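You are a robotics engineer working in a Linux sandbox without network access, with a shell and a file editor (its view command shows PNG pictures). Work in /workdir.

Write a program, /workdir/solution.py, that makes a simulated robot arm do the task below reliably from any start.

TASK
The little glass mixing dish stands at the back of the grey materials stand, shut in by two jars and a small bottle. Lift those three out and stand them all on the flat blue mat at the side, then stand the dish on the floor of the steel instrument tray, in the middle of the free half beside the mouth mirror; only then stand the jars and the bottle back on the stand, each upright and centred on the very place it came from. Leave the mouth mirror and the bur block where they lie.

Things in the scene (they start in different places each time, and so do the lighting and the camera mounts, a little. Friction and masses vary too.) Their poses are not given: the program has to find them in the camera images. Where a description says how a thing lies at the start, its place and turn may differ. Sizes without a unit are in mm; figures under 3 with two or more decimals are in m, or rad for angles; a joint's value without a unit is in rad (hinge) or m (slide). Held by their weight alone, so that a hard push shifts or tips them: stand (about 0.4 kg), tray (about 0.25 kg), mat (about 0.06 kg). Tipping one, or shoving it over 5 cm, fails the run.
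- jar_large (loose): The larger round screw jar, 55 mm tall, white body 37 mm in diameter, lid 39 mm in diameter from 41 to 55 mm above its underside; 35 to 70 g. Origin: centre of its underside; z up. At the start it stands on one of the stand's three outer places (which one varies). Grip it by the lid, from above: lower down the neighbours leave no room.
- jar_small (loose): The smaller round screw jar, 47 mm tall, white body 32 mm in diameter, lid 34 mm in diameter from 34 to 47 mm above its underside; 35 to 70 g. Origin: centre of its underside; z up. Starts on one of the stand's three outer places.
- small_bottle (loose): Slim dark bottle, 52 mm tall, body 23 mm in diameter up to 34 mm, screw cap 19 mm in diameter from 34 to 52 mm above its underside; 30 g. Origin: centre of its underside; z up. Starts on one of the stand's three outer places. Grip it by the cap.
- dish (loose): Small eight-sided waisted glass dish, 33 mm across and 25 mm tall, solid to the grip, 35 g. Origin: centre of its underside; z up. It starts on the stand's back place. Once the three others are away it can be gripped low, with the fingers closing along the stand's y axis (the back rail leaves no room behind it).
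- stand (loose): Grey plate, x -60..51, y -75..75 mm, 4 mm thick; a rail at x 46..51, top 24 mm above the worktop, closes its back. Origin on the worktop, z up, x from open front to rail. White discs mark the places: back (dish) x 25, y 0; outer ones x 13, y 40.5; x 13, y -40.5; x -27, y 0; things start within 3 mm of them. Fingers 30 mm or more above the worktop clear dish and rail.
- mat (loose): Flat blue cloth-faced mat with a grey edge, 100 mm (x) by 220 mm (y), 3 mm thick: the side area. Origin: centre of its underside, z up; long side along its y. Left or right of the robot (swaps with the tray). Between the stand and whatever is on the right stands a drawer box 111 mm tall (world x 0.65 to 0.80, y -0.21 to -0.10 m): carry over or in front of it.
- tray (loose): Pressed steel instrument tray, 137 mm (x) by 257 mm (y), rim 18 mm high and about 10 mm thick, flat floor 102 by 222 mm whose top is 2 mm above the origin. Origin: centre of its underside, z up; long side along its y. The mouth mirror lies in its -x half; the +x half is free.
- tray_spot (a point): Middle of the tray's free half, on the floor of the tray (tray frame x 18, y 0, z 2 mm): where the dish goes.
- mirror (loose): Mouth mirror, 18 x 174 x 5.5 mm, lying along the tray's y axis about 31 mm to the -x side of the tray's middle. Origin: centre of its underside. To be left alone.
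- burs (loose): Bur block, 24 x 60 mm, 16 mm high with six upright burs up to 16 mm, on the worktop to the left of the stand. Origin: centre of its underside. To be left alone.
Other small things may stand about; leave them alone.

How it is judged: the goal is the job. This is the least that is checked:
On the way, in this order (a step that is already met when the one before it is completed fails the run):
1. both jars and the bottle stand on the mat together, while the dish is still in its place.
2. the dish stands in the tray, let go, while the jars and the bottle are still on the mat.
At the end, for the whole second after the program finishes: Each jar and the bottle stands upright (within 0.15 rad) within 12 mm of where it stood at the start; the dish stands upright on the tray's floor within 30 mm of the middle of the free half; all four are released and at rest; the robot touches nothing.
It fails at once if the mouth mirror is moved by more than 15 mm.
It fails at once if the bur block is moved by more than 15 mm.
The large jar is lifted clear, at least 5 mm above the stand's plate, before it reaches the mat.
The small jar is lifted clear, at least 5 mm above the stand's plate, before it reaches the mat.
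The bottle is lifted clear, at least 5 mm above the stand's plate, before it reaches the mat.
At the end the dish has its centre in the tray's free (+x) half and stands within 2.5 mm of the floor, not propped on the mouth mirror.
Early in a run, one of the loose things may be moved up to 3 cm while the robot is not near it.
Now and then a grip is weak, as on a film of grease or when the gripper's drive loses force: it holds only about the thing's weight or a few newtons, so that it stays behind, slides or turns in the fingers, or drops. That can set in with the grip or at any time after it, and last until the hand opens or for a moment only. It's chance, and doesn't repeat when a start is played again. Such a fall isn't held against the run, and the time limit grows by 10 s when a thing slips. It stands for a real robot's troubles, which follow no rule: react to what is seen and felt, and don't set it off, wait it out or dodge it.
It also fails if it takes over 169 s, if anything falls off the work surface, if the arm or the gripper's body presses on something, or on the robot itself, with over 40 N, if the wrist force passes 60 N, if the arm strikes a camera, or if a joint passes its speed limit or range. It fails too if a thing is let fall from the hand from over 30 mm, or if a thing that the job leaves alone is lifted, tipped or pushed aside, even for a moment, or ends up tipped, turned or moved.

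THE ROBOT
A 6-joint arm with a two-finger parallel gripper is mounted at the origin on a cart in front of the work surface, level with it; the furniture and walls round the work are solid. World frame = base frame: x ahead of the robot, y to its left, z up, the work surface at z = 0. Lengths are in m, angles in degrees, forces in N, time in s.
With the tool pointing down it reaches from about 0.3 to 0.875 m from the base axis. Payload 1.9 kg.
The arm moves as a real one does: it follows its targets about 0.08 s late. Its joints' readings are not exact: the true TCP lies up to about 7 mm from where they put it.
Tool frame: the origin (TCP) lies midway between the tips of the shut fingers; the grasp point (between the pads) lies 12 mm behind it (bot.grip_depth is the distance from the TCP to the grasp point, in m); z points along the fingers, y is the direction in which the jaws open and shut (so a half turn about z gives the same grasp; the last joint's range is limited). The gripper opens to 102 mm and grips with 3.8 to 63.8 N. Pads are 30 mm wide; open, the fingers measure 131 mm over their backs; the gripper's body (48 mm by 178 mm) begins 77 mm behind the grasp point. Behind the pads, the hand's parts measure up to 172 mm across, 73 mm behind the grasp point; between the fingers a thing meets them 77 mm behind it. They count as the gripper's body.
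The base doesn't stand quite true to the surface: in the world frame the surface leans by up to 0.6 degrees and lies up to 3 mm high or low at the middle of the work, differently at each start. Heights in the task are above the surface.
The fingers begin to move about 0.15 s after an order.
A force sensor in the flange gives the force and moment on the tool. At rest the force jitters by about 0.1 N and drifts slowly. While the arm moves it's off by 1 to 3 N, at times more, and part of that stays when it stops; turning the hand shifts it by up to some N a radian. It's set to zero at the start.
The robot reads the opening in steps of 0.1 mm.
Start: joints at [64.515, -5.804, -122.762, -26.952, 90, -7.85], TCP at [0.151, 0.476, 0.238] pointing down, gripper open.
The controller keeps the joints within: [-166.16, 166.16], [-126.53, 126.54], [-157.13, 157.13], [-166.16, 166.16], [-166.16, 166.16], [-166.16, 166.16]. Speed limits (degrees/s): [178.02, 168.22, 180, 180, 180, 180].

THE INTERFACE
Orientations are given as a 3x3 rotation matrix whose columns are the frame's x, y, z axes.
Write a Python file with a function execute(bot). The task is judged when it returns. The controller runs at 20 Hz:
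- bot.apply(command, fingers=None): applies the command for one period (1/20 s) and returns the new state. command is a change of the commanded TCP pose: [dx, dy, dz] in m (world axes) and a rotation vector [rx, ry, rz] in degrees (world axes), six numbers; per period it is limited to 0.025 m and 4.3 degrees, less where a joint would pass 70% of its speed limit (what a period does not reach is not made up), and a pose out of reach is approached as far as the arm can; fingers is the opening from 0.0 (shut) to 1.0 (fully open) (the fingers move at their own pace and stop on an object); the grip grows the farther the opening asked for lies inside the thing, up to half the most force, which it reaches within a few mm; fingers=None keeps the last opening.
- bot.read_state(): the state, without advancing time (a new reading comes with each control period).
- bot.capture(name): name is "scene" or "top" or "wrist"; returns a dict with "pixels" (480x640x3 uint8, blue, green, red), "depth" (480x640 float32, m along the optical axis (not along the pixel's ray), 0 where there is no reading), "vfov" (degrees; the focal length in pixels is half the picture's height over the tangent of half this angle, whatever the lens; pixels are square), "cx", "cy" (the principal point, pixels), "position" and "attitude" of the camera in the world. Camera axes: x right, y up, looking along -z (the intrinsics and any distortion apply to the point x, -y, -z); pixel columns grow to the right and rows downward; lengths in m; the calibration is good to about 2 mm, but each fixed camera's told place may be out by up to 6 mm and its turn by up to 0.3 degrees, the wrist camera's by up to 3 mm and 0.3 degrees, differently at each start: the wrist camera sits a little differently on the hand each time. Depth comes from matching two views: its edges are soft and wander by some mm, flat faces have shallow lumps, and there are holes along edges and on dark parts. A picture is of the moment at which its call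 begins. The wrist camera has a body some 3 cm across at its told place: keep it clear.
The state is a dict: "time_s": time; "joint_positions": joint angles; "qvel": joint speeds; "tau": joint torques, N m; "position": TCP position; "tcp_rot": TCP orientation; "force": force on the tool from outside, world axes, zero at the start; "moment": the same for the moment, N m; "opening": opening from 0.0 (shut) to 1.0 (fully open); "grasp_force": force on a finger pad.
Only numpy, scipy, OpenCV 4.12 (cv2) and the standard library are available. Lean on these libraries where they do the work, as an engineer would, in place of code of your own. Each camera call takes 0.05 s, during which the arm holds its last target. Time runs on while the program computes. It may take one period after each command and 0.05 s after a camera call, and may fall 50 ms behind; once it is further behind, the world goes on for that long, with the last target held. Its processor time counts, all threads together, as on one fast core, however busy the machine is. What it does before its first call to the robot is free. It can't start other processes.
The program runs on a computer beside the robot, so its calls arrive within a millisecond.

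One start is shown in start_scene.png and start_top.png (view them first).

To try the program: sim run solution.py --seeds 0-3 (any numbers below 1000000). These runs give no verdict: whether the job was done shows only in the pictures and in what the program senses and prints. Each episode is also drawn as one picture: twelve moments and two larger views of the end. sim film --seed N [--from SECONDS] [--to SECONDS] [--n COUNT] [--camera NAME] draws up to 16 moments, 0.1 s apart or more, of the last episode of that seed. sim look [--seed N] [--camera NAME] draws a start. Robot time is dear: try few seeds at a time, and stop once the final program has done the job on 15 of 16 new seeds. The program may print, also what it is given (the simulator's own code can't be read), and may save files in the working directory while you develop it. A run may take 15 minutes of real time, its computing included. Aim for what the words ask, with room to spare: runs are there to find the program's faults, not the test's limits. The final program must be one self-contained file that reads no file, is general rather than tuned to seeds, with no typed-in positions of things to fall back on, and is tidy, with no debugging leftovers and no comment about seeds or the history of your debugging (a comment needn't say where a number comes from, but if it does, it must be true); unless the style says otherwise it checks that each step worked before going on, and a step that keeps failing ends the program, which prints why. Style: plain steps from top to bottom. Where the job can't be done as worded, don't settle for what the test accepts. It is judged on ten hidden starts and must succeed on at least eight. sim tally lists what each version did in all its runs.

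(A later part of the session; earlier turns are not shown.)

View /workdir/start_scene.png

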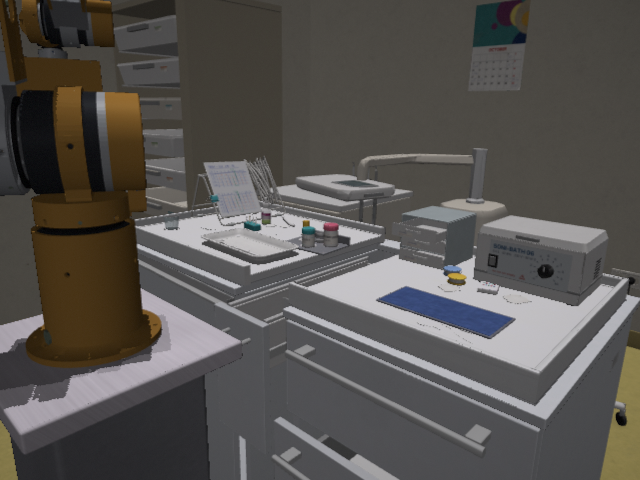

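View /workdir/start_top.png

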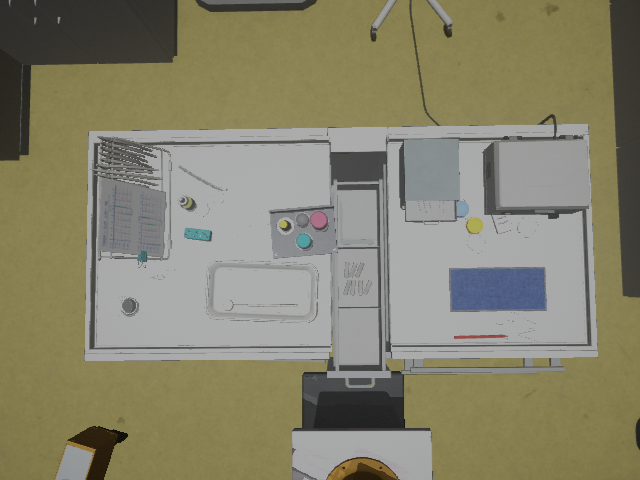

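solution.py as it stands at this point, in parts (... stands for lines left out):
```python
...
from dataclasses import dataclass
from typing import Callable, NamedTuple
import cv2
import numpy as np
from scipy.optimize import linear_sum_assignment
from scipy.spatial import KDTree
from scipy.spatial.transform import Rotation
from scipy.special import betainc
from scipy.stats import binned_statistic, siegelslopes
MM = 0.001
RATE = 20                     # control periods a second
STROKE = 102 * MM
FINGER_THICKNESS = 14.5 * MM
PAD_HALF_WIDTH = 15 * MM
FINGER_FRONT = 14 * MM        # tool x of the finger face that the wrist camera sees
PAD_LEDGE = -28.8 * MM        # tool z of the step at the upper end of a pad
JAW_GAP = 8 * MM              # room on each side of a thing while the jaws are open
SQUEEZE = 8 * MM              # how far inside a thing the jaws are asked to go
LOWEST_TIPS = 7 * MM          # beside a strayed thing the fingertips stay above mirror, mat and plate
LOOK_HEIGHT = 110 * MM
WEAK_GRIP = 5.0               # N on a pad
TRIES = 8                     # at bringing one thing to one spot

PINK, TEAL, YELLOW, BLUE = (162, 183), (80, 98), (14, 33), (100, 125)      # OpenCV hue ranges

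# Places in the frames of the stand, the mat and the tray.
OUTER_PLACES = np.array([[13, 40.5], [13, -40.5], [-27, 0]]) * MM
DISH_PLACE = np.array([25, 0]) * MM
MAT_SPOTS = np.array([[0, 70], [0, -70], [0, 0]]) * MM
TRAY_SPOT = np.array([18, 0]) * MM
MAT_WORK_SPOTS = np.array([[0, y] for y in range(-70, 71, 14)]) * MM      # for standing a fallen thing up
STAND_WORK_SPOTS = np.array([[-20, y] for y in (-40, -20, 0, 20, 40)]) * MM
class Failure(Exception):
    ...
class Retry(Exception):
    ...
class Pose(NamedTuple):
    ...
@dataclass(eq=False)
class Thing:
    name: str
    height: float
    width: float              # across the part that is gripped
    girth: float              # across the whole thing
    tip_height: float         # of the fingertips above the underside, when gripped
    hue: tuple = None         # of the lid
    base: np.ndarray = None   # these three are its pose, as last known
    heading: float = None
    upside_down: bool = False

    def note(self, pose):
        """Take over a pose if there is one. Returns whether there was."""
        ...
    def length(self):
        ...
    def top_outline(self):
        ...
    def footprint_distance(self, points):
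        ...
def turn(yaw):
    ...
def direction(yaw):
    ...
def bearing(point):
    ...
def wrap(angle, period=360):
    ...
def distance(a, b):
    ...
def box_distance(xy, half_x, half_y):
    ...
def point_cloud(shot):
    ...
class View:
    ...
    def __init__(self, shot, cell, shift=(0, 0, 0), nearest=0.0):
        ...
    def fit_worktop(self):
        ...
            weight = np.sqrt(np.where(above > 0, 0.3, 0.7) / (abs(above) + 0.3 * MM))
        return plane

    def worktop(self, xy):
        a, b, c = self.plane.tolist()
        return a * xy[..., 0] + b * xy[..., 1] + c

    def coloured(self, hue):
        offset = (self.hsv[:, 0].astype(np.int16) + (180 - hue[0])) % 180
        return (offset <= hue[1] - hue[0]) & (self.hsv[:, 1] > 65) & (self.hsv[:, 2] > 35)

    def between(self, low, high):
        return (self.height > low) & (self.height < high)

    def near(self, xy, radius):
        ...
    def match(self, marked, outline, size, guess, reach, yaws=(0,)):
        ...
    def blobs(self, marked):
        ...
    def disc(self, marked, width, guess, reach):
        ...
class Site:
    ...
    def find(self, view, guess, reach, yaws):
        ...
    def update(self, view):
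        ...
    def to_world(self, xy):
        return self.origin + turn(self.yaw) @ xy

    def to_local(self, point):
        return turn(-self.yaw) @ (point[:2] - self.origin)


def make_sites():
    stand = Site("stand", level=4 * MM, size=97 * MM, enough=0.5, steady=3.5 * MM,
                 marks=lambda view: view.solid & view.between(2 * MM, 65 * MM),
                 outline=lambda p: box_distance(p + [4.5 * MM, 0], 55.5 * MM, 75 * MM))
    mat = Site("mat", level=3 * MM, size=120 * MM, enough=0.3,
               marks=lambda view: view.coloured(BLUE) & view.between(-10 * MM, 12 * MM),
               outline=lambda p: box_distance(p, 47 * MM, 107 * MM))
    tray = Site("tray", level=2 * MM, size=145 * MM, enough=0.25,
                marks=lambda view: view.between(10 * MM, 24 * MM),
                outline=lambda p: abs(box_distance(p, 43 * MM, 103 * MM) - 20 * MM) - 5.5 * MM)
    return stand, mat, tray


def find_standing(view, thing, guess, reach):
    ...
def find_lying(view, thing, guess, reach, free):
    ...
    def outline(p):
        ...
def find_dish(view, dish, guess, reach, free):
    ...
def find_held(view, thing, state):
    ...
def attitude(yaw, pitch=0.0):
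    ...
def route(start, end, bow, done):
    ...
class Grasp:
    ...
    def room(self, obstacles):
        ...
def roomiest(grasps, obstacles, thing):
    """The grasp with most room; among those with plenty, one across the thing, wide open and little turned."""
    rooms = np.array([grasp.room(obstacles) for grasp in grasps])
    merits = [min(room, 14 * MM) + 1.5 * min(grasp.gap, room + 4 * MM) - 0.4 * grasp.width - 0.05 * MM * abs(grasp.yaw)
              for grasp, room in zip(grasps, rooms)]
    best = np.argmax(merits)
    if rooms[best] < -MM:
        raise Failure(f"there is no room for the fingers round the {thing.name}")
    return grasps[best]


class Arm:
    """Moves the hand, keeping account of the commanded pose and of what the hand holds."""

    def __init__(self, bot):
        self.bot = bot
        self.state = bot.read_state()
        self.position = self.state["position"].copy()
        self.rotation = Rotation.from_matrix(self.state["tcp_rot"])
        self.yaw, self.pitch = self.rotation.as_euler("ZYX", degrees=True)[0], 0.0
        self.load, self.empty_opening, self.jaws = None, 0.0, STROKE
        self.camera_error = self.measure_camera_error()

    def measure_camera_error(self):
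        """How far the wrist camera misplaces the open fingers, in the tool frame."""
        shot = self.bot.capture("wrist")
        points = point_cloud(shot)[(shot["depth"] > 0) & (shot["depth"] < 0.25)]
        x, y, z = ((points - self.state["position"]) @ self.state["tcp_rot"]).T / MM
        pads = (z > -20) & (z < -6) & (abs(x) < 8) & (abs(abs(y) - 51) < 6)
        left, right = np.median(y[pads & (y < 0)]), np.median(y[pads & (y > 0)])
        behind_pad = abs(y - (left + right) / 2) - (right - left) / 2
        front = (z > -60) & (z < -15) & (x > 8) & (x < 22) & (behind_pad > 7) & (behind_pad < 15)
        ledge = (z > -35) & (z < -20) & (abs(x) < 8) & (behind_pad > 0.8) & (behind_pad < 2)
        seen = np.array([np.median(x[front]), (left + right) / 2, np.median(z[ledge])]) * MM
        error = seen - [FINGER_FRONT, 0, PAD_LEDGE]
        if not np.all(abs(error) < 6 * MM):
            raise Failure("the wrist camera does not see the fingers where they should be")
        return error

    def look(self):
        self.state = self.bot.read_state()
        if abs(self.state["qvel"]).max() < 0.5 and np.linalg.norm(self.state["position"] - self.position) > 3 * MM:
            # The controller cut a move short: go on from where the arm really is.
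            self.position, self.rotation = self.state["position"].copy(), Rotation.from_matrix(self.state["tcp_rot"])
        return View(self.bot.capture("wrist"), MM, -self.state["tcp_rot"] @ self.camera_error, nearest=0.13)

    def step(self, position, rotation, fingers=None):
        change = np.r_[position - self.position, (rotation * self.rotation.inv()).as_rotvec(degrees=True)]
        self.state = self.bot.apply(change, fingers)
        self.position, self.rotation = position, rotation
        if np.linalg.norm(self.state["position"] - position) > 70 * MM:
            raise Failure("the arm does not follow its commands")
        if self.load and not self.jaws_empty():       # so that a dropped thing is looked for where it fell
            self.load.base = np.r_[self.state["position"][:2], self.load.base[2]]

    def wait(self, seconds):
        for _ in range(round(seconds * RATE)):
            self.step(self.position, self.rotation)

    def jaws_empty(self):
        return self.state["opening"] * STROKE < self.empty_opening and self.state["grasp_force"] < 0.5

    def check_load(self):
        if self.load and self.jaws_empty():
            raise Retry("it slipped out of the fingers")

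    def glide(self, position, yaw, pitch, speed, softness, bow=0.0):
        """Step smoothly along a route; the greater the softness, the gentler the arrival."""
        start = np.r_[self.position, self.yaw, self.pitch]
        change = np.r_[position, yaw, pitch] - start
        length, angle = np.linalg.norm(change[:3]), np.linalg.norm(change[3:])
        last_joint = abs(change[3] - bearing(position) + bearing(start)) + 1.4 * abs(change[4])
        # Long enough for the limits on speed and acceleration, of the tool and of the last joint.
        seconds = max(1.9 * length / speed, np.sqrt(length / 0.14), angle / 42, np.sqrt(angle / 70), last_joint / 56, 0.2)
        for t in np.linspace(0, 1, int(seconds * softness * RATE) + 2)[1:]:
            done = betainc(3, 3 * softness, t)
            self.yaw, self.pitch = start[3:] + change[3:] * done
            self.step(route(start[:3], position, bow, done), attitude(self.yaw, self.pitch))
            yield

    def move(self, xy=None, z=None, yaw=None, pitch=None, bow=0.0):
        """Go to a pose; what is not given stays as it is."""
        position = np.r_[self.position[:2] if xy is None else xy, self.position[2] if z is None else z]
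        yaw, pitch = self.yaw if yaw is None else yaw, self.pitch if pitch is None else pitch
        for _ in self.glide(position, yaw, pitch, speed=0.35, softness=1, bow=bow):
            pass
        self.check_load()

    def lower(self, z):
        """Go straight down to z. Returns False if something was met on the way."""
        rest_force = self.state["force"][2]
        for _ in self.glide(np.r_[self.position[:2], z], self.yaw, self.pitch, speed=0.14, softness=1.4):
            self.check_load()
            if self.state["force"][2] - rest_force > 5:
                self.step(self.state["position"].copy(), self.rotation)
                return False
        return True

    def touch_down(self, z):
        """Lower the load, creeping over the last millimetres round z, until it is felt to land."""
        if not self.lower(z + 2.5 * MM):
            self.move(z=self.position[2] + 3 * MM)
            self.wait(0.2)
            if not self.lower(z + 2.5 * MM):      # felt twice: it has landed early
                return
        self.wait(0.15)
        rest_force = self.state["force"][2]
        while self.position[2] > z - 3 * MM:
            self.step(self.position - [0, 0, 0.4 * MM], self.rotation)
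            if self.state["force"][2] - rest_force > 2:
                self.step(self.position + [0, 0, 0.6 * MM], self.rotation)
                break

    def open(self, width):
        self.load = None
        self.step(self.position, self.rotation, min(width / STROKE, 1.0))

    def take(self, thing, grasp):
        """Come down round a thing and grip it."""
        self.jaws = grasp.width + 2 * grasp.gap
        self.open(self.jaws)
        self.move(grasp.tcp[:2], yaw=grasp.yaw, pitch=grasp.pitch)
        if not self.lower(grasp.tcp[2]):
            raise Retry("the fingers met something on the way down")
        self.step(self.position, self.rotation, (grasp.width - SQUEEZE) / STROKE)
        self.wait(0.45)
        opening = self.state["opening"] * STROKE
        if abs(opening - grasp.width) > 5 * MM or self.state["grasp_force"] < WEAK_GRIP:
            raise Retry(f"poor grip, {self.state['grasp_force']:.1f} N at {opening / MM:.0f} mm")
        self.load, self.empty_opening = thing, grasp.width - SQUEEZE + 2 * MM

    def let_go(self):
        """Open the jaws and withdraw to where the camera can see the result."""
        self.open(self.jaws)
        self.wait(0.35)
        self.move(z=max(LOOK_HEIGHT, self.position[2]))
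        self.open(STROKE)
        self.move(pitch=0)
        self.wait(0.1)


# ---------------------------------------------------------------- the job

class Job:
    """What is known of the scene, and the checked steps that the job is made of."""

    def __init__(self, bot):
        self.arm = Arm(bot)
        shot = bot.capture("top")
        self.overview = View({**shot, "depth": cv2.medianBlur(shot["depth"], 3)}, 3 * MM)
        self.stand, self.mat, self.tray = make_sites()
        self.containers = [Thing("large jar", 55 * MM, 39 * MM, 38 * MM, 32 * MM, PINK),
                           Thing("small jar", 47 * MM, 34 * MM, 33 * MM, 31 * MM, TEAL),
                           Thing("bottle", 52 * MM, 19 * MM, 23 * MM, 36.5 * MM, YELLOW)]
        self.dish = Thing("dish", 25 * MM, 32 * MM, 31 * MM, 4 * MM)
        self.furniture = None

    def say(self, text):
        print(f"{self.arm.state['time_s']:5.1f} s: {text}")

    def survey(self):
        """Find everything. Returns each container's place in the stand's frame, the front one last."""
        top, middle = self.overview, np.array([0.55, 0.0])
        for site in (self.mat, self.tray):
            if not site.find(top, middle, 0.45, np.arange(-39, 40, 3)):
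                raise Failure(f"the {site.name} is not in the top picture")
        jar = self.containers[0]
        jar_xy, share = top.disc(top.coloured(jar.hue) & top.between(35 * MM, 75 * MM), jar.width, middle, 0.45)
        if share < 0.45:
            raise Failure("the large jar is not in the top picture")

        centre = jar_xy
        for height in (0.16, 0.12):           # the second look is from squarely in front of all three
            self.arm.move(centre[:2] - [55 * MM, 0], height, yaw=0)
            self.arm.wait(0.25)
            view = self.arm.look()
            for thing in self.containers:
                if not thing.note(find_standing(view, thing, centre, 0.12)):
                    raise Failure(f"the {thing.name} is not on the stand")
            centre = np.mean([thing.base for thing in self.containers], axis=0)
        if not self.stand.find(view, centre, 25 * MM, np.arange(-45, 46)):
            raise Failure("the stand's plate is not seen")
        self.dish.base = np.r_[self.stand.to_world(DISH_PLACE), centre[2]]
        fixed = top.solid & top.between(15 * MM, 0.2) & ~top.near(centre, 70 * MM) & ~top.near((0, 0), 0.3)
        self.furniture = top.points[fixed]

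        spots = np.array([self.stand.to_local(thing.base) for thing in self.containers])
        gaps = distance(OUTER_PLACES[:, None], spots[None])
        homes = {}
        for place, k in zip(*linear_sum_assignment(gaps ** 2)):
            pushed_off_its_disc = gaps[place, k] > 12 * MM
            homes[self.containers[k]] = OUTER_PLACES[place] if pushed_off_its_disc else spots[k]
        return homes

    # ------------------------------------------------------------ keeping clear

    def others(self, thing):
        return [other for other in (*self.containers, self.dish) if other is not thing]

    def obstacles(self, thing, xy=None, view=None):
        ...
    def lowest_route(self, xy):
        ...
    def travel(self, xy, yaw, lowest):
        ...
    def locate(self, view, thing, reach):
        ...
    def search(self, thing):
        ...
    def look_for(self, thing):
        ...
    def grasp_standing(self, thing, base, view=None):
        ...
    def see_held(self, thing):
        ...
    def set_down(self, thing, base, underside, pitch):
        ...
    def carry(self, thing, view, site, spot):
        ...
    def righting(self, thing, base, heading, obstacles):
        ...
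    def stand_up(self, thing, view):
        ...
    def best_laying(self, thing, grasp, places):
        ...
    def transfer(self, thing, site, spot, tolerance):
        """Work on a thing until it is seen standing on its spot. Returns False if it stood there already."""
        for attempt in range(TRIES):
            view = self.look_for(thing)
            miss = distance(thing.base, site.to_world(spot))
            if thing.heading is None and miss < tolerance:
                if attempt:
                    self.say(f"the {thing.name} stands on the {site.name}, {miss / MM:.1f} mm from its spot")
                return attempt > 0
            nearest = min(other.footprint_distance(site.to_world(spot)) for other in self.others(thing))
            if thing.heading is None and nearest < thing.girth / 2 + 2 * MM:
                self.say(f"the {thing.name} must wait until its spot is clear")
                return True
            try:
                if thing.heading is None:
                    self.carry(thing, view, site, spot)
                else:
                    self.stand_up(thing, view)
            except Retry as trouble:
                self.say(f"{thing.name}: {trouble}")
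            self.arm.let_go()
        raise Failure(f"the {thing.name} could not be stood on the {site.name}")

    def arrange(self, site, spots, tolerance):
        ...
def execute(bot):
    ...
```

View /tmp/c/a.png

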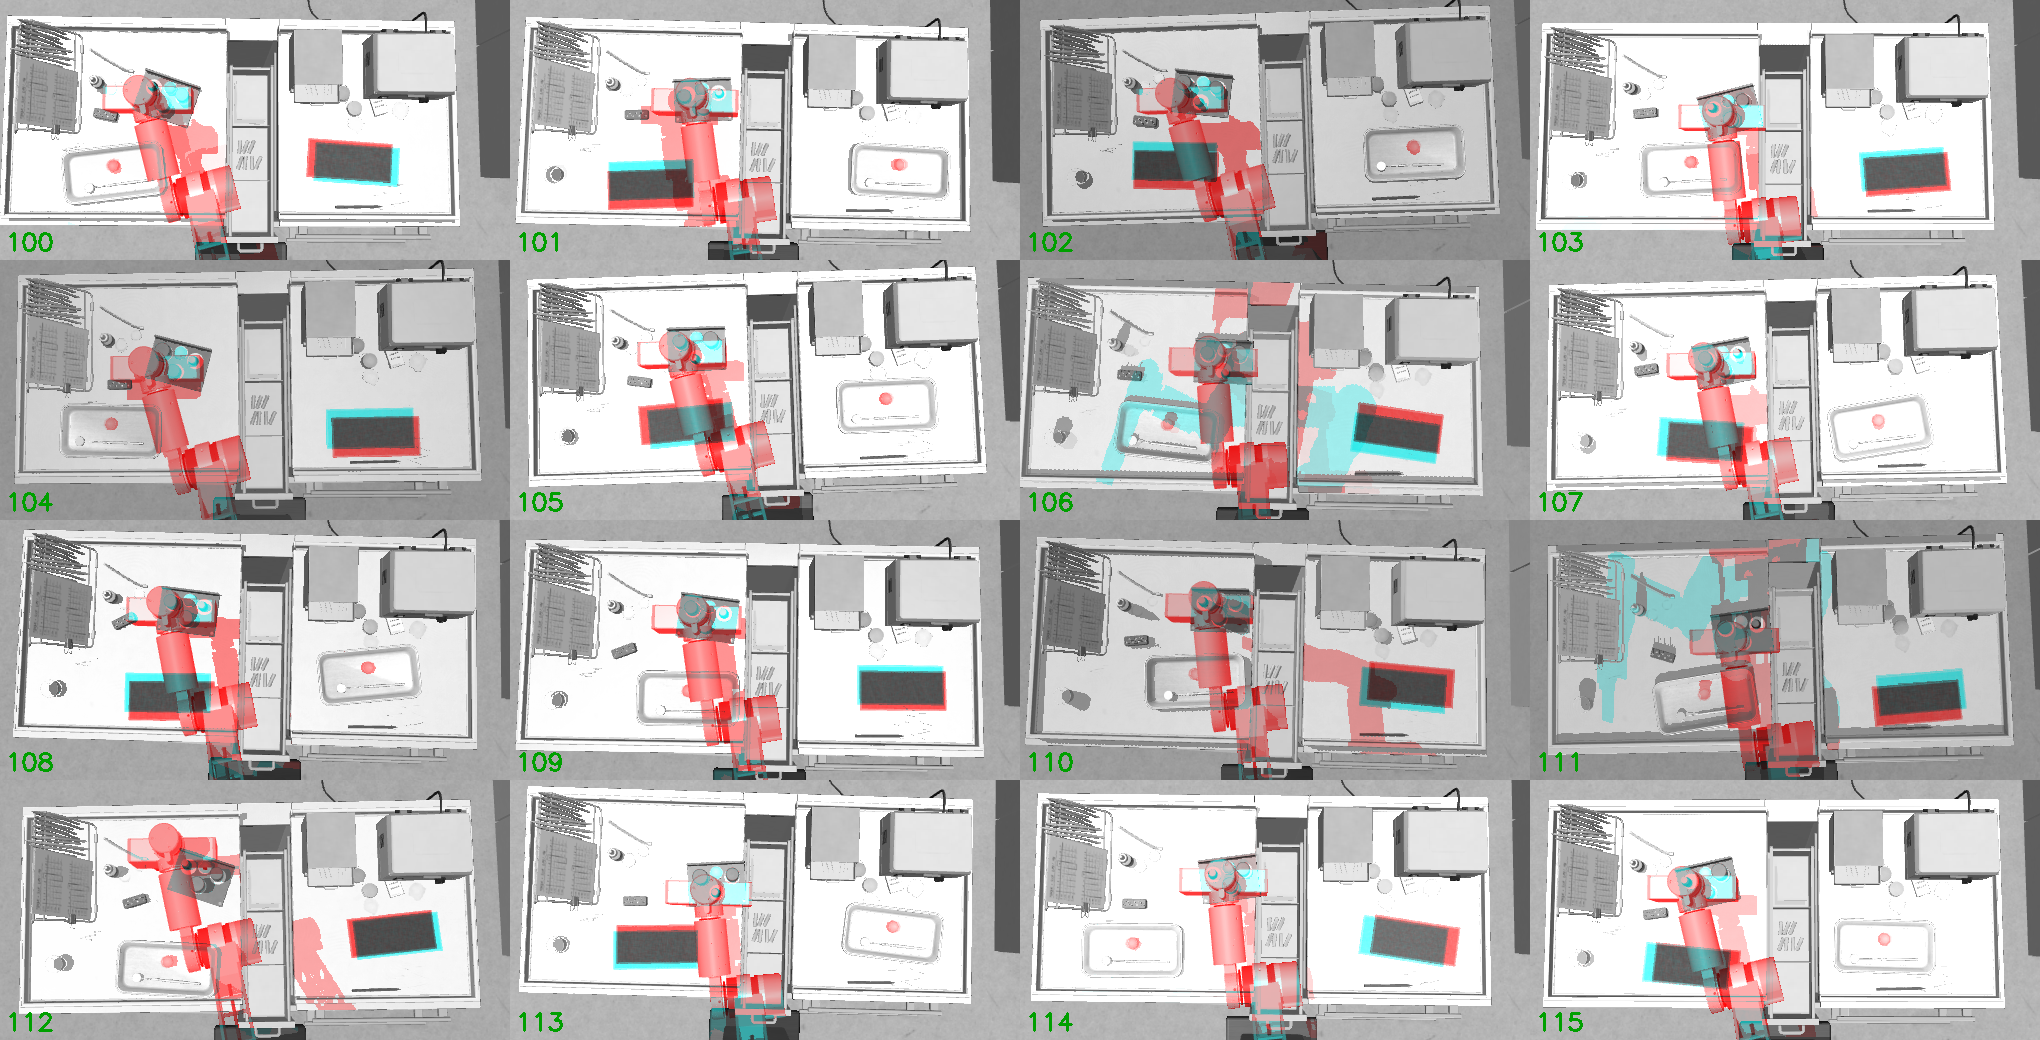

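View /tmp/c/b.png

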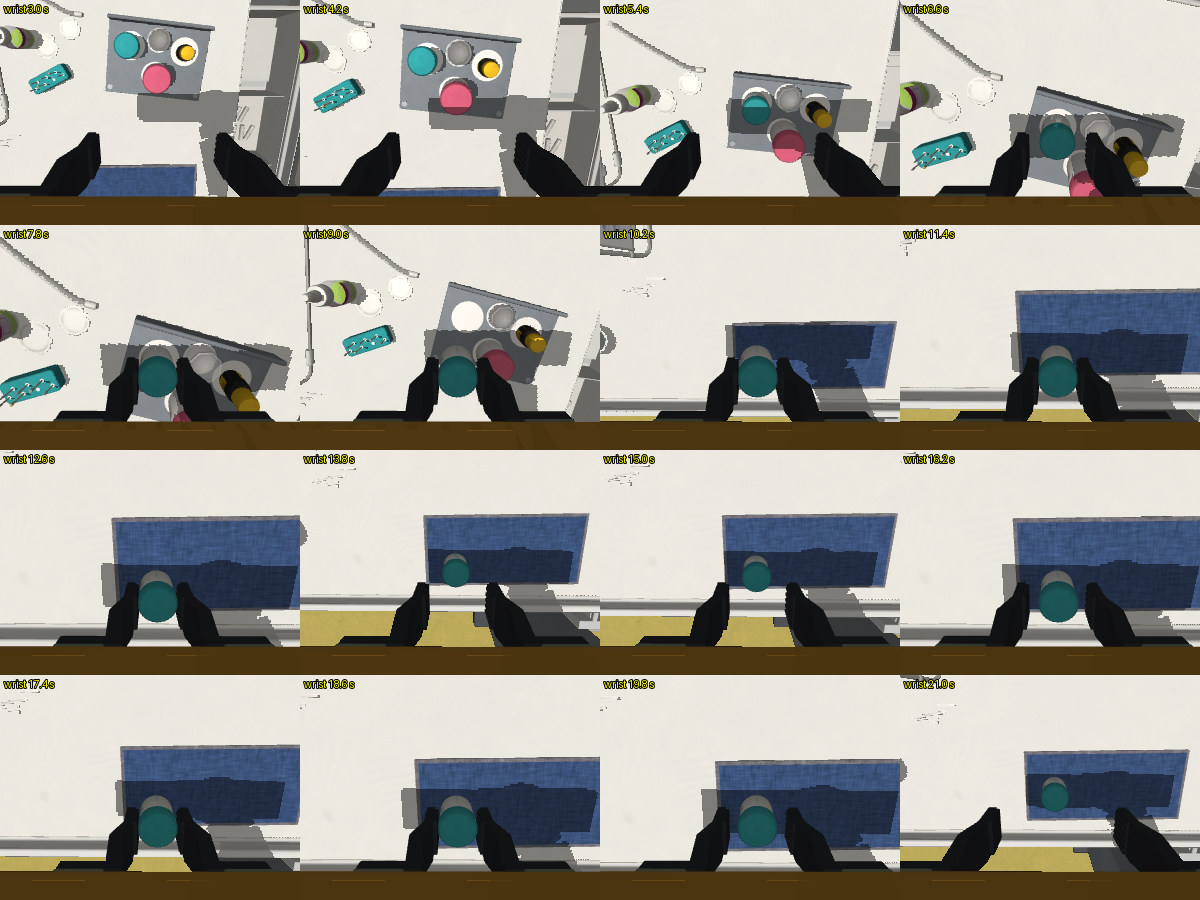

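```bash
cd /workdir; python3 - <<'E'
import cv2,numpy as np
T=[]
for s in range(100,116):
    im=cv2.imread(f'/tmp/c/wr{s}.png'); o=np.hstack([im[30:290,175:455],im[50:310,790:1070]]).copy(); cv2.putText(o,str(s),(5,250),0,.8,(0,160,0),2); T.append(o)
cv2.imwrite('/tmp/c/a.png',np.vstack([np.hstack(T[i:i+4]) for i in range(0,16,4)]))
E
```

View /tmp/c/a.png

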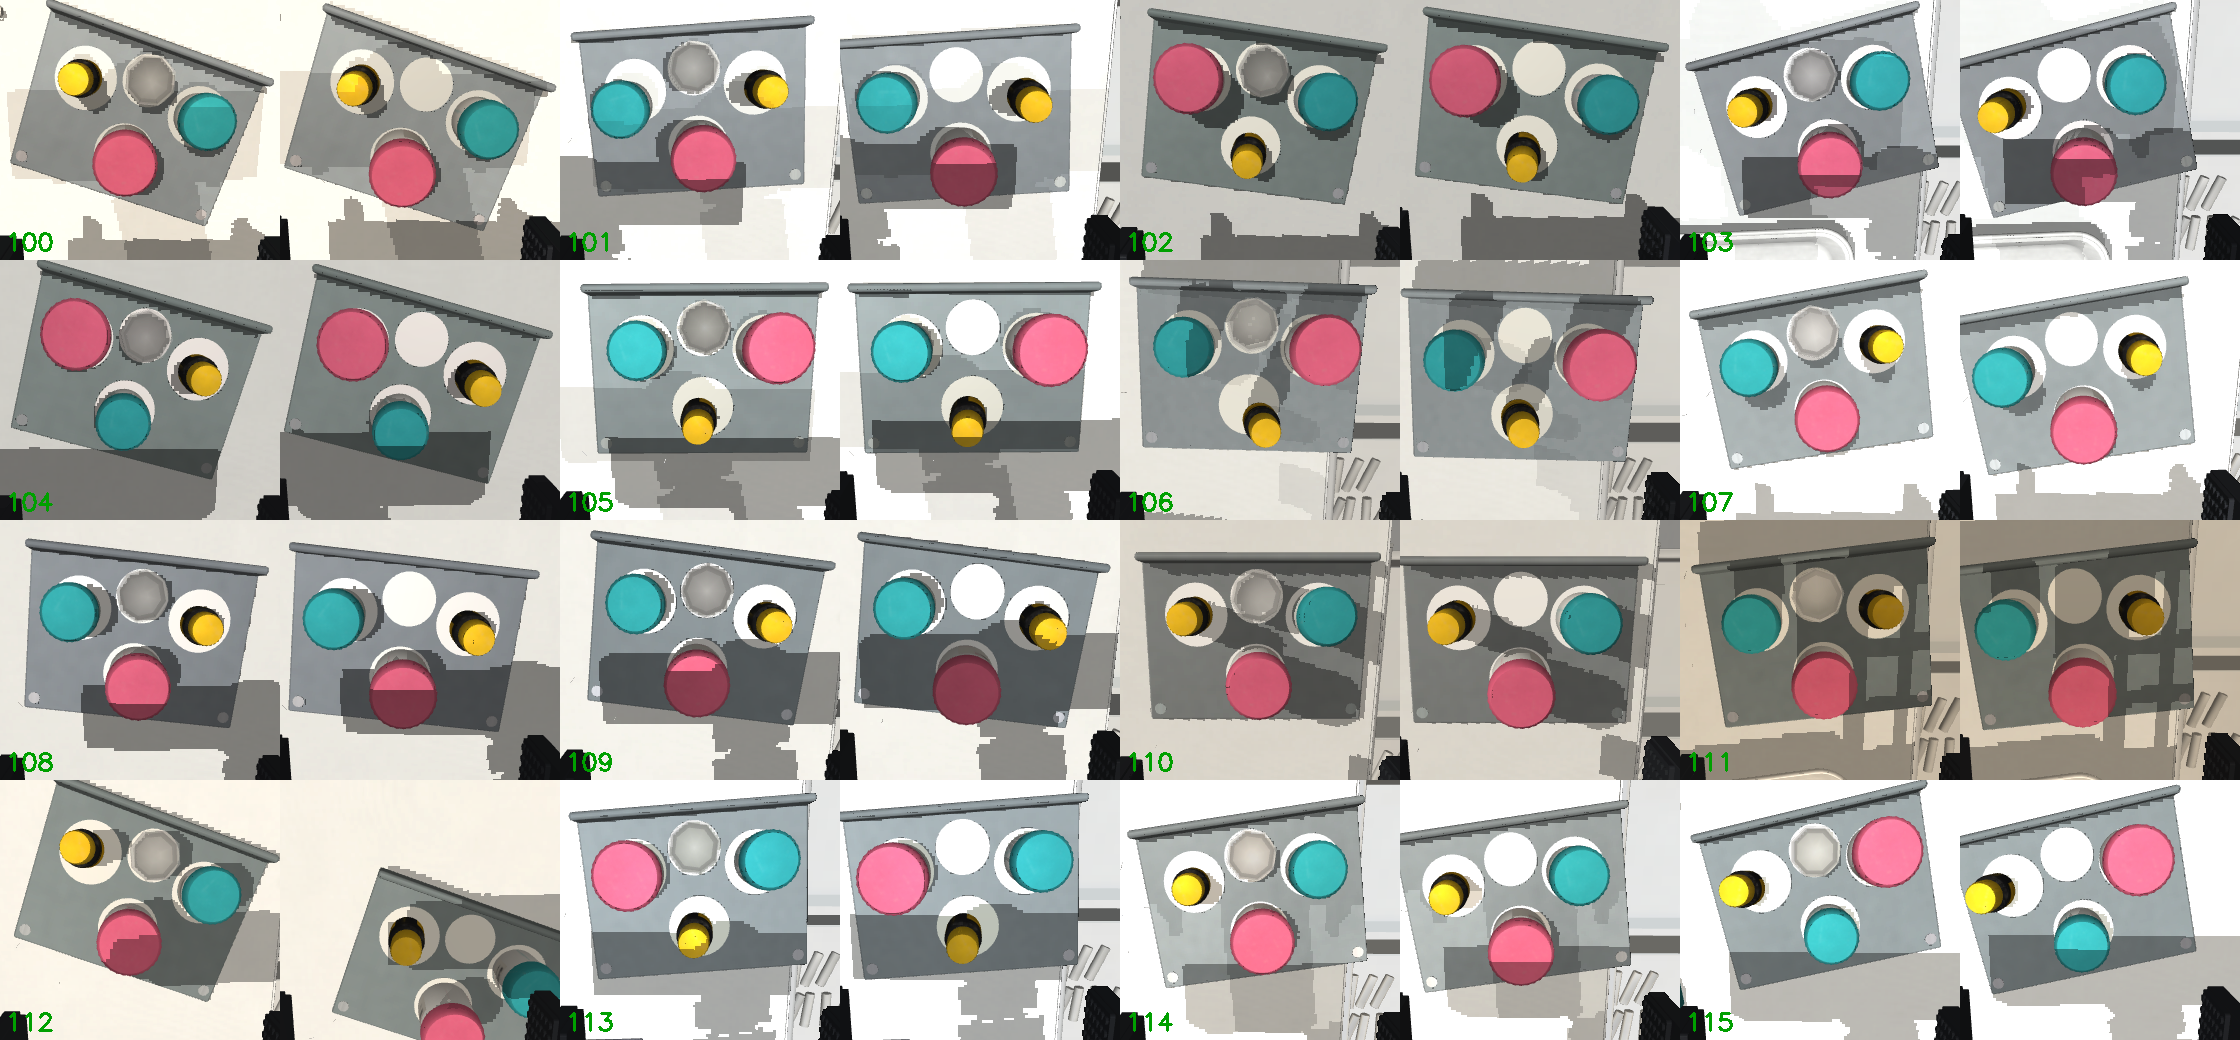

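```bash
cd /workdir; python3 - <<'E'
s=open('solution.py').read()
a=s.index("        gaps = distance(OUTER_PLACES"); b=s.index("    # ------------------------------------------------------------ keeping clear")
s=s[:a]+'''        order = linear_sum_assignment(distance(OUTER_PLACES[:, None], spots[None]) ** 2)[1]
        return {self.containers[k]: spots[k] for k in order}

'''+s[b:]
s=s.replace("nearest < thing.girth / 2 + 2 * MM","nearest < thing.girth / 2 - MM")
open('solution.py','w').write(s)
E
cat solution.py > dev.py; cat >> dev.py <<'E'

import pickle
_up=Site.update; _L=[]
def _u(self,view):
    before=(self.origin.copy(),self.yaw); r=_up(self,view)
    if self.name=='mat':
        print(before,self.origin,self.yaw,r); _L.append((before,_c[-1],_err[0]))
        if len(_L)==2: pickle.dump(_L,open('m.pkl','wb')); raise Failure('enough')
    return r
Site.update=_u
_c=[]; _err=[]; _lk=Arm.look; _vi=View.__init__
def _v(self,shot,*a,**k): _c.append(shot); _err[:]=[a[1] if len(a)>1 else 0]; _vi(self,shot,*a,**k)
View.__init__=_v
E
sim run dev.py --seeds 108; cat > /tmp/c/m.py <<'E'
import pickle
exec(open('solution.py').read())
T=[]
for before,c,e in pickle.load(open('m.pkl','rb')):
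    v=View(c,MM,e,nearest=.13); mat=make_sites()[1]; m=mat.marks(v); print(v.plane, v.match(m,mat.outline,mat.size,before[0],.05,before[1]+np.arange(-8,9)))
    im=np.zeros((480,640,3),np.uint8); i=np.rint(240-(v.points[:,0]-before[0][0])*2e3).astype(int); j=np.rint(320-(v.points[:,1]-before[0][1])*2e3).astype(int); k=(i>=0)&(i<480)&(j>=0)&(j<640)
    a=k&v.solid&(v.height<.07); im[i[a],j[a]]=(0,0,255); a=k&m; im[i[a],j[a]]=(0,255,0)
    h=cv2.cvtColor(c['pixels'],cv2.COLOR_BGR2HSV); print(h[230,400],h[300,560],h[250,300])
    T.append(np.hstack([c['pixels'],im]))
cv2.imwrite('/tmp/c/a.png',np.vstack(T))
E
python3 /tmp/c/m.py
```

View /tmp/c/a.png

```text
seed 108: ran (15.67 s, 0.27 s of it while the program computed)
  peaks (forces smoothed over 0.04 s; joint_speed as a share of its limit): {'wrist_N': 3.5, 'joint_speed': 0.3}
  printed:
    (array([0.436, 0.243]), np.int64(0)) [0.399 0.23 ] 7 True
    (array([0.399, 0.23 ]), np.int64(7)) [0.409 0.233] 1 True
    Stopped: enough.
seed 108 drawn, picture: /workdir/pics/film_47_108.png
1 run
[-0.00717595 -0.00188867  0.00209043] (array([0.399, 0.23 ]), np.int64(7), np.float32(0.42222607))
[116  50  82] [109 104 132] [113  39  85]
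[-0.00872116 -0.00290084  0.00273152] (array([0.409, 0.233]), np.int64(1), np.float32(0.6870517))
[110  73  73] [ 24   6 230] [110  52  89]
```

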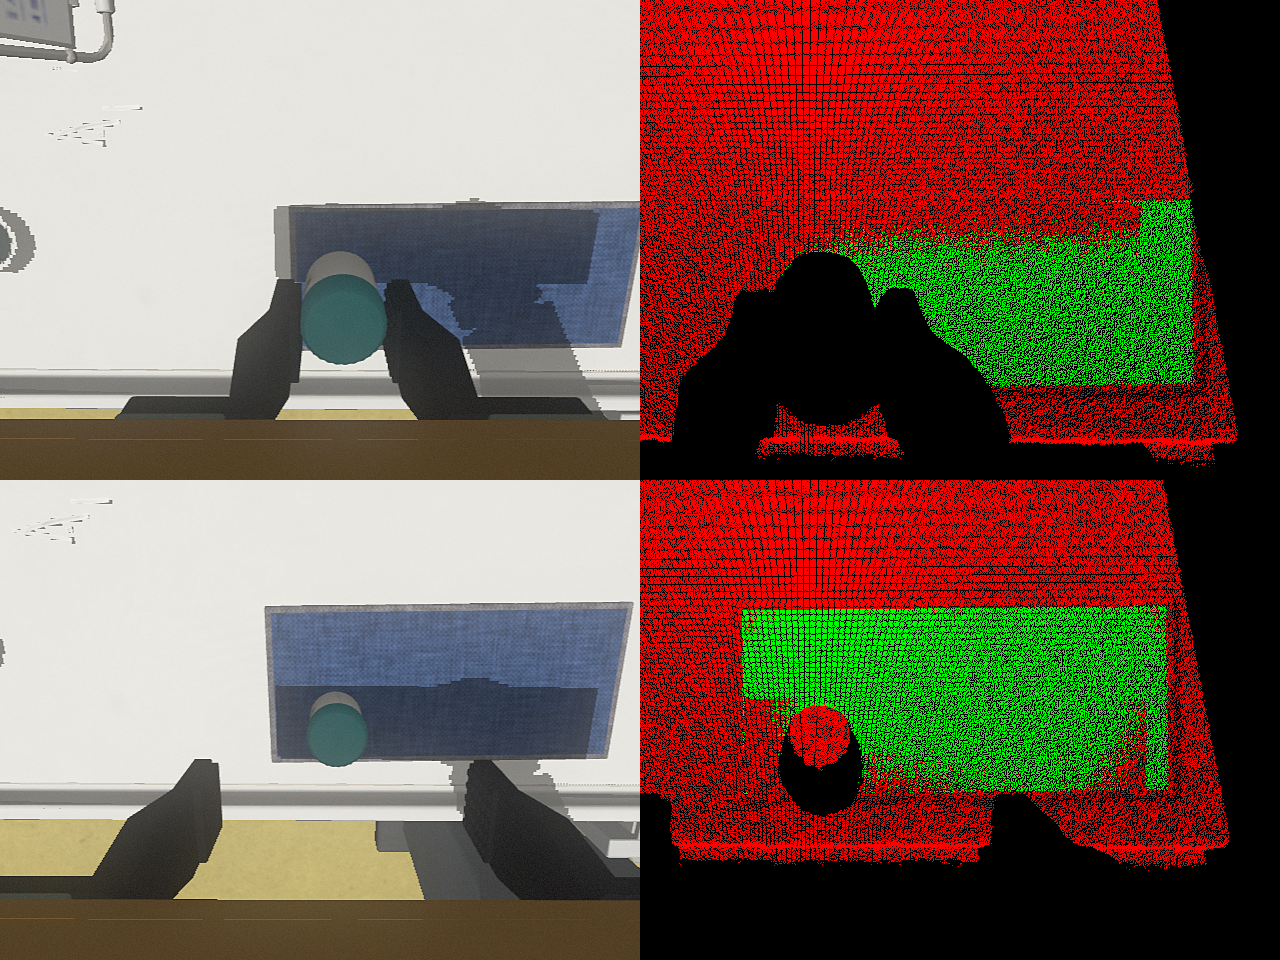

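```bash
cd /workdir; python3 - <<'E'
s=open('solution.py').read()
def rep(a,b):
    global s
    assert a in s,a
    s=s.replace(a,b)
rep("PINK, TEAL, YELLOW, BLUE = (162, 183), (80, 98), (14, 33), (100, 125)      # OpenCV hue ranges\n","""# Colours: a range of OpenCV hues and the least saturation.
PINK, TEAL, YELLOW = (162, 183, 45), (80, 98, 45), (14, 33, 65)
BLUE, FAINT_BLUE = (100, 125, 65), (95, 140, 15)
""")
rep("""    def coloured(self, hue):
        offset = (self.hsv[:, 0].astype(np.int16) + (180 - hue[0])) % 180
        return (offset <= hue[1] - hue[0]) & (self.hsv[:, 1] > 65) & (self.hsv[:, 2] > 35)""","""    def coloured(self, colour):
        first, last, saturation = colour
        offset = (self.hsv[:, 0].astype(np.int16) + (180 - first)) % 180
        return (offset <= last - first) & (self.hsv[:, 1] > saturation) & (self.hsv[:, 2] > 35)""")
s=s.replace("thing.hue","thing.colour").replace("jar.hue","jar.colour")
rep("    hue: tuple = None         # of the lid","    colour: tuple = None      # of the lid")
rep("""               marks=lambda view: view.coloured(BLUE) & view.between(-10 * MM, 12 * MM),
""","""               marks=mat_points,
""")
rep("def make_sites():",'''def mat_points(view):
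    """Glare washes the blue out of a shadow, so faint blue counts too where it is at the mat's level."""
    return (view.coloured(BLUE) & view.between(-10 * MM, 12 * MM)
            | view.coloured(FAINT_BLUE) & view.between(1.5 * MM, 4.5 * MM))


def make_sites():''')
rep("""               marks=mat_points,
               outline""","""               marks=mat_points,
               outline""")
open('solution.py','w').write(s)
E
python3 -m pyflakes solution.py; python3 /tmp/c/m.py; awk 'length>125{print NR": "length}' solution.py; sim run solution.py --seeds 101,106,108 | grep -v drawn; sim tally | tail -1
```

```text
[-0.00717595 -0.00188867  0.00209043] (array([0.409, 0.233]), np.int64(1), np.float32(0.6806691))
[116  50  82] [109 104 132] [113  39  85]
[-0.00872116 -0.00290084  0.00273152] (array([0.409, 0.233]), np.int64(0), np.float32(0.8292024))
[110  73  73] [ 24   6 230] [110  52  89]
seed 101: ran (89.47 s, 0.62 s of it while the program computed)
  peaks (forces smoothed over 0.04 s; joint_speed as a share of its limit): {'wrist_N': 6.31, 'joint_speed': 0.41}
  printed:
     14.1 s: the small jar stands on the mat, 1.0 mm from its spot
     25.1 s: the bottle stands on the mat, 1.4 mm from its spot
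     34.6 s: the large jar stands on the mat, 1.0 mm from its spot
     50.5 s: the dish stands on the tray, 1.4 mm from its spot
     65.7 s: the large jar stands on the stand, 1.0 mm from its spot
     75.9 s: the bottle stands on the stand, 1.0 mm from its spot
     87.0 s: the small jar stands on the stand, 0.0 mm from its spot
    Done.
seed 106: ran (97.36 s, 0.56 s of it while the program computed)
  peaks (forces smoothed over 0.04 s; joint_speed as a share of its limit): {'wrist_N': 4.79, 'joint_speed': 0.25}
  printed:
     15.7 s: the small jar stands on the mat, 1.5 mm from its spot
     27.8 s: the large jar stands on the mat, 2.4 mm from its spot
     40.2 s: the bottle stands on the mat, 1.0 mm from its spot
     55.2 s: the dish stands on the tray, 2.2 mm from its spot
     69.9 s: the bottle stands on the stand, 1.0 mm from its spot
     82.8 s: the large jar stands on the stand, 1.0 mm from its spot
     94.8 s: the small jar stands on the stand, 1.0 mm from its spot
    Done.
seed 108: ran (86.26 s, 0.81 s of it while the program computed)
  peaks (forces smoothed over 0.04 s; joint_speed as a share of its limit): {'wrist_N': 7.98, 'joint_speed': 0.41}
  printed:
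     14.1 s: the small jar stands on the mat, 1.0 mm from its spot
     24.7 s: the bottle stands on the mat, 1.0 mm from its spot
     33.8 s: the large jar stands on the mat, 1.0 mm from its spot
     49.3 s: the dish stands on the tray, 0.3 mm from its spot
     63.4 s: the large jar stands on the stand, 1.0 mm from its spot
     73.3 s: the bottle stands on the stand, 0.0 mm from its spot
     83.7 s: the small jar stands on the stand, 1.4 mm from its spot
    Done.
3 run
version 19, solution.py as it stands: 3 runs, on seeds 101,106,108; peak wrist force 8 N, highest fall 0 mm, largest shift of a thing to be left alone 1 mm
```

```bash
cd /workdir; rm -f dev.py m.pkl final?.txt; sim run solution.py --seeds 200-207 | tee /tmp/c/f1.txt | grep -v -E "drawn|printed|stands on the (mat|stand|tray), [012]\."; sim tally | tail -1
```

```text
seed 200: ran (100.47 s, 0.82 s of it while the program computed)
  peaks (forces smoothed over 0.04 s; joint_speed as a share of its limit): {'wrist_N': 4.85, 'joint_speed': 0.41}
    Done.
seed 201: ran (100.12 s, 0.53 s of it while the program computed)
  peaks (forces smoothed over 0.04 s; joint_speed as a share of its limit): {'wrist_N': 5.46, 'joint_speed': 0.42}
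    Done.
seed 202: ran (92.96 s, 0.76 s of it while the program computed)
  peaks (forces smoothed over 0.04 s; joint_speed as a share of its limit): {'wrist_N': 5.51, 'joint_speed': 0.45}
    Done.
seed 203: ran (96.79 s, 0.89 s of it while the program computed)
  peaks (forces smoothed over 0.04 s; joint_speed as a share of its limit): {'wrist_N': 6.13, 'joint_speed': 0.41}
    Done.
seed 204: ran (99.05 s, 0.8 s of it while the program computed)
  peaks (forces smoothed over 0.04 s; joint_speed as a share of its limit): {'wrist_N': 6.02, 'joint_speed': 0.23}
    Done.
seed 205: ran (97.82 s, 0.72 s of it while the program computed)
  peaks (forces smoothed over 0.04 s; joint_speed as a share of its limit): {'wrist_N': 8.36, 'joint_speed': 0.42}
    Done.
seed 206: ran (85.9 s, 0.7 s of it while the program computed)
  peaks (forces smoothed over 0.04 s; joint_speed as a share of its limit): {'wrist_N': 4.73, 'joint_speed': 0.39}
    Done.
seed 207: ran (84.12 s, 0.57 s of it while the program computed)
  peaks (forces smoothed over 0.04 s; joint_speed as a share of its limit): {'wrist_N': 5.56, 'joint_speed': 0.47}
    Done.
8 run
version 19, solution.py as it stands: 11 runs, on seeds 101,106,108,200-207; peak wrist force 8 N, highest fall 0 mm, largest shift of a thing to be left alone 2 mm
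```

```bash
cd /workdir; sim run solution.py --seeds 208-215 | tee /tmp/c/f2.txt | grep -v -E "drawn|printed|stands on the (mat|stand|tray), [012]\."; sim tally | tail -1; for k in stand tray mat; do cat /tmp/c/f?.txt | grep "on the $k," | sed 's/.*, //;s/ mm.*//' | sort -n | tail -1; done; python3 - <<'E'
import re,cv2,numpy as np
T=[]
for sd,p in re.findall(r'seed (\d+) drawn, picture: (\S+)',open('/tmp/c/f1.txt').read()+open('/tmp/c/f2.txt').read()):
    im=cv2.imread(p)[675:]; im=np.hstack([cv2.resize(im[20:340,140:520],(261,220)),cv2.resize(im[85:355,660:1170],(415,220))]); cv2.putText(im,sd,(5,210),0,.8,(0,200,0),2); T.append(im)
T+=[T[0]*0]*2
cv2.imwrite('/tmp/c/a.png',np.vstack([np.hstack(T[i:i+3]) for i in range(0,18,3)]))
E
```

View /tmp/c/a.png

```text
seed 208: ran (81.28 s, 0.68 s of it while the program computed)
  peaks (forces smoothed over 0.04 s; joint_speed as a share of its limit): {'wrist_N': 5.12, 'joint_speed': 0.29}
    Done.
seed 209: ran (86.97 s, 0.72 s of it while the program computed)
  peaks (forces smoothed over 0.04 s; joint_speed as a share of its limit): {'wrist_N': 4.09, 'joint_speed': 0.41}
    Done.
seed 210: ran (85.08 s, 0.57 s of it while the program computed)
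  peaks (forces smoothed over 0.04 s; joint_speed as a share of its limit): {'wrist_N': 6.89, 'joint_speed': 0.29}
    Done.
seed 211: ran (96.83 s, 0.68 s of it while the program computed)
  peaks (forces smoothed over 0.04 s; joint_speed as a share of its limit): {'wrist_N': 5.14, 'joint_speed': 0.41}
    Done.
seed 212: ran (83.63 s, 0.62 s of it while the program computed)
  peaks (forces smoothed over 0.04 s; joint_speed as a share of its limit): {'wrist_N': 5.66, 'joint_speed': 0.28}
    Done.
seed 213: ran (103.02 s, 0.77 s of it while the program computed)
  peaks (forces smoothed over 0.04 s; joint_speed as a share of its limit): {'wrist_N': 5.94, 'joint_speed': 0.42}
    Done.
seed 214: ran (83.94 s, 0.69 s of it while the program computed)
  peaks (forces smoothed over 0.04 s; joint_speed as a share of its limit): {'wrist_N': 5.61, 'joint_speed': 0.43}
    Done.
seed 215: ran (97.74 s, 0.69 s of it while the program computed)
  peaks (forces smoothed over 0.04 s; joint_speed as a share of its limit): {'wrist_N': 4.88, 'joint_speed': 0.4}
    Done.
8 run
version 19, solution.py as it stands: 19 runs, on seeds 101,106,108,200-215; peak wrist force 8 N, highest fall 0 mm, largest shift of a thing to be left alone 2 mm
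1.4
1.4
2.2
```

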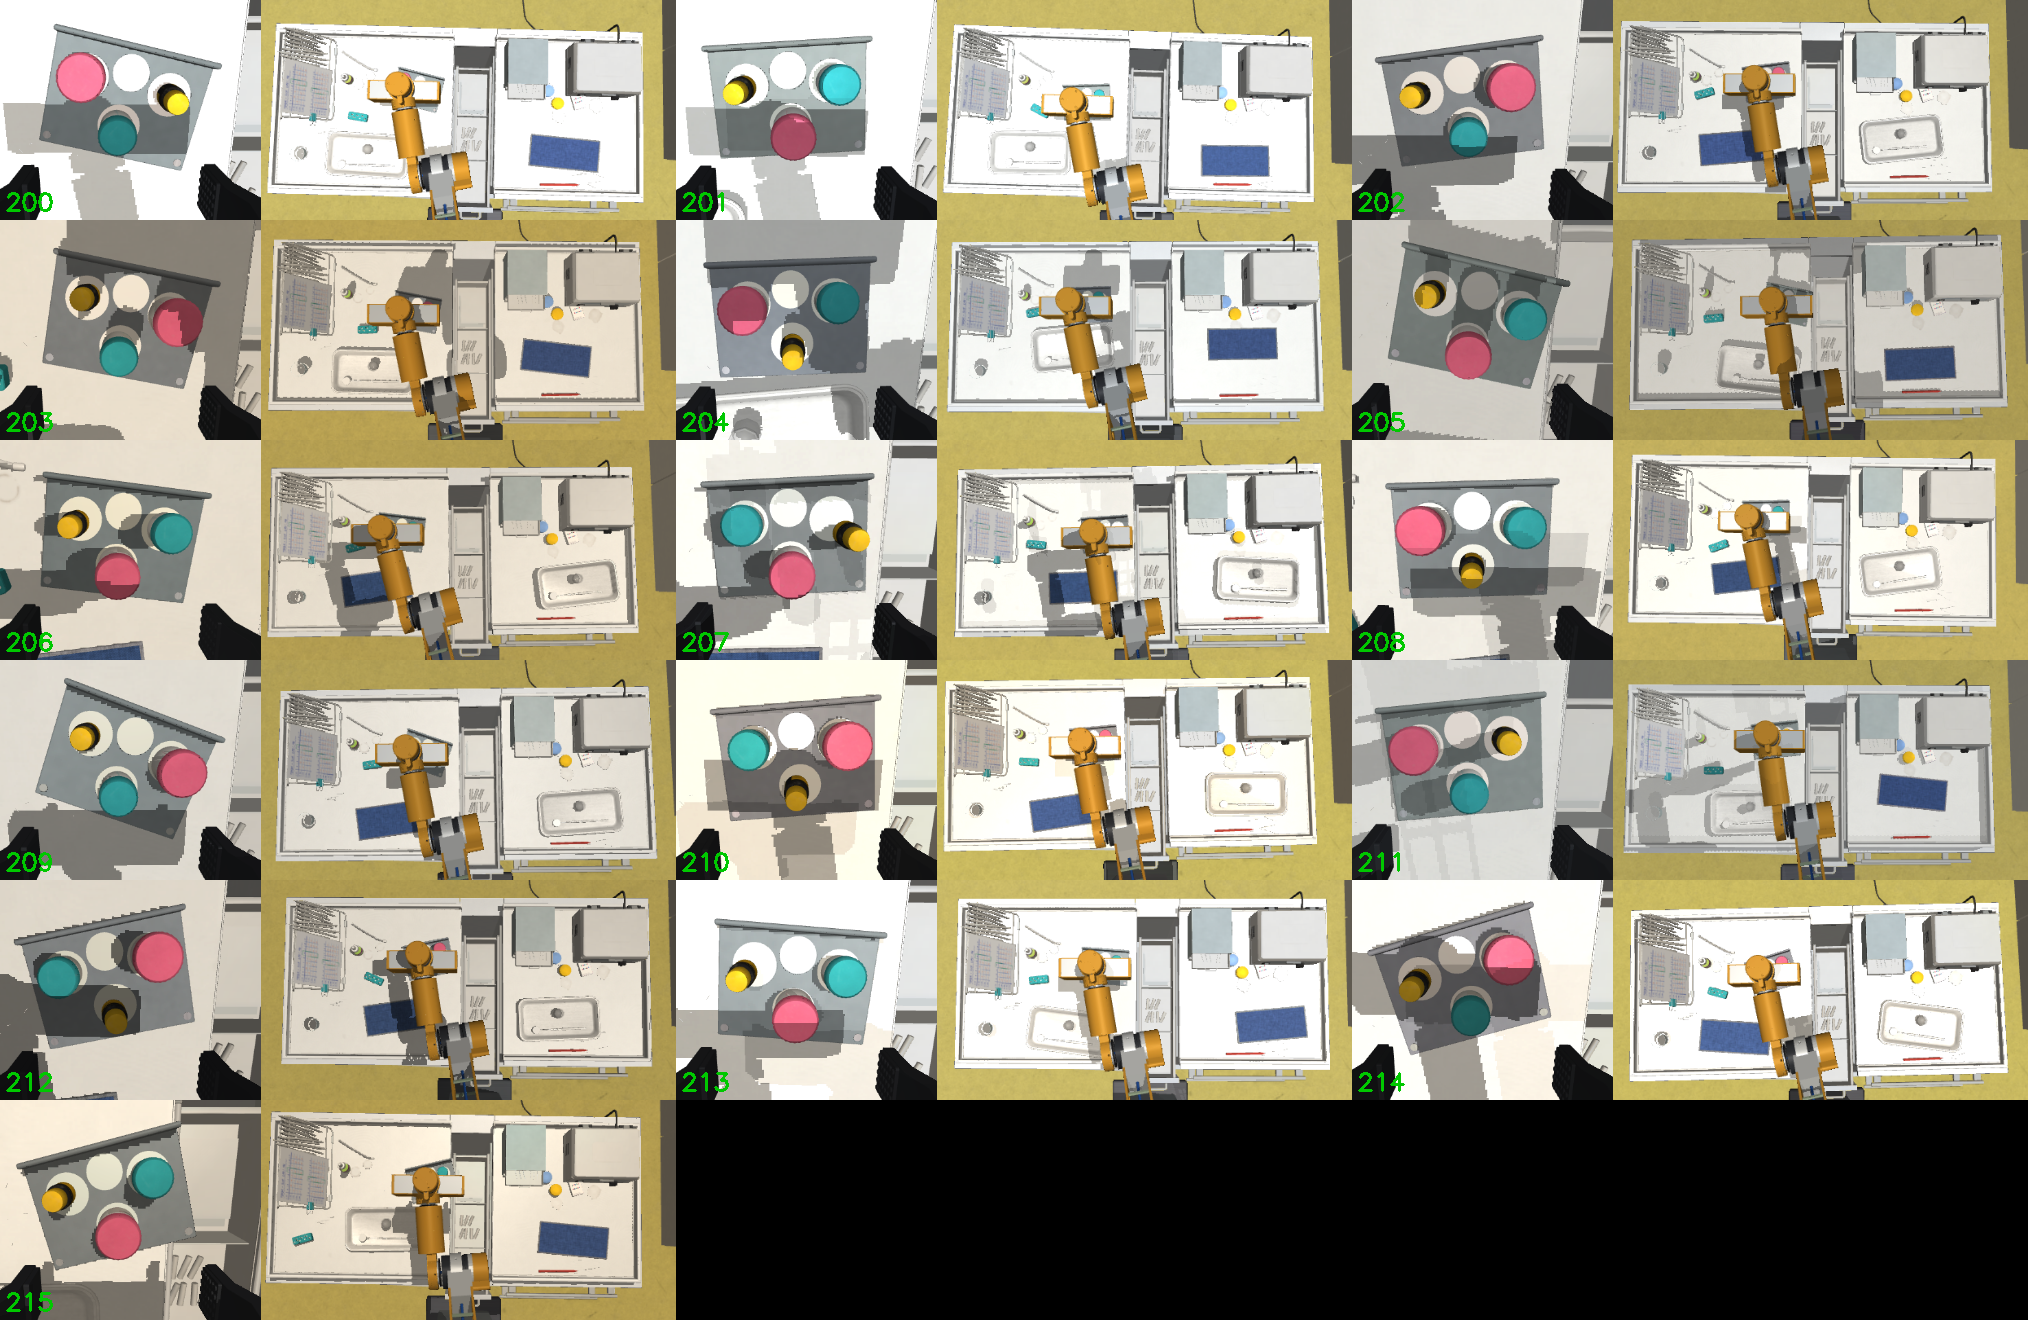

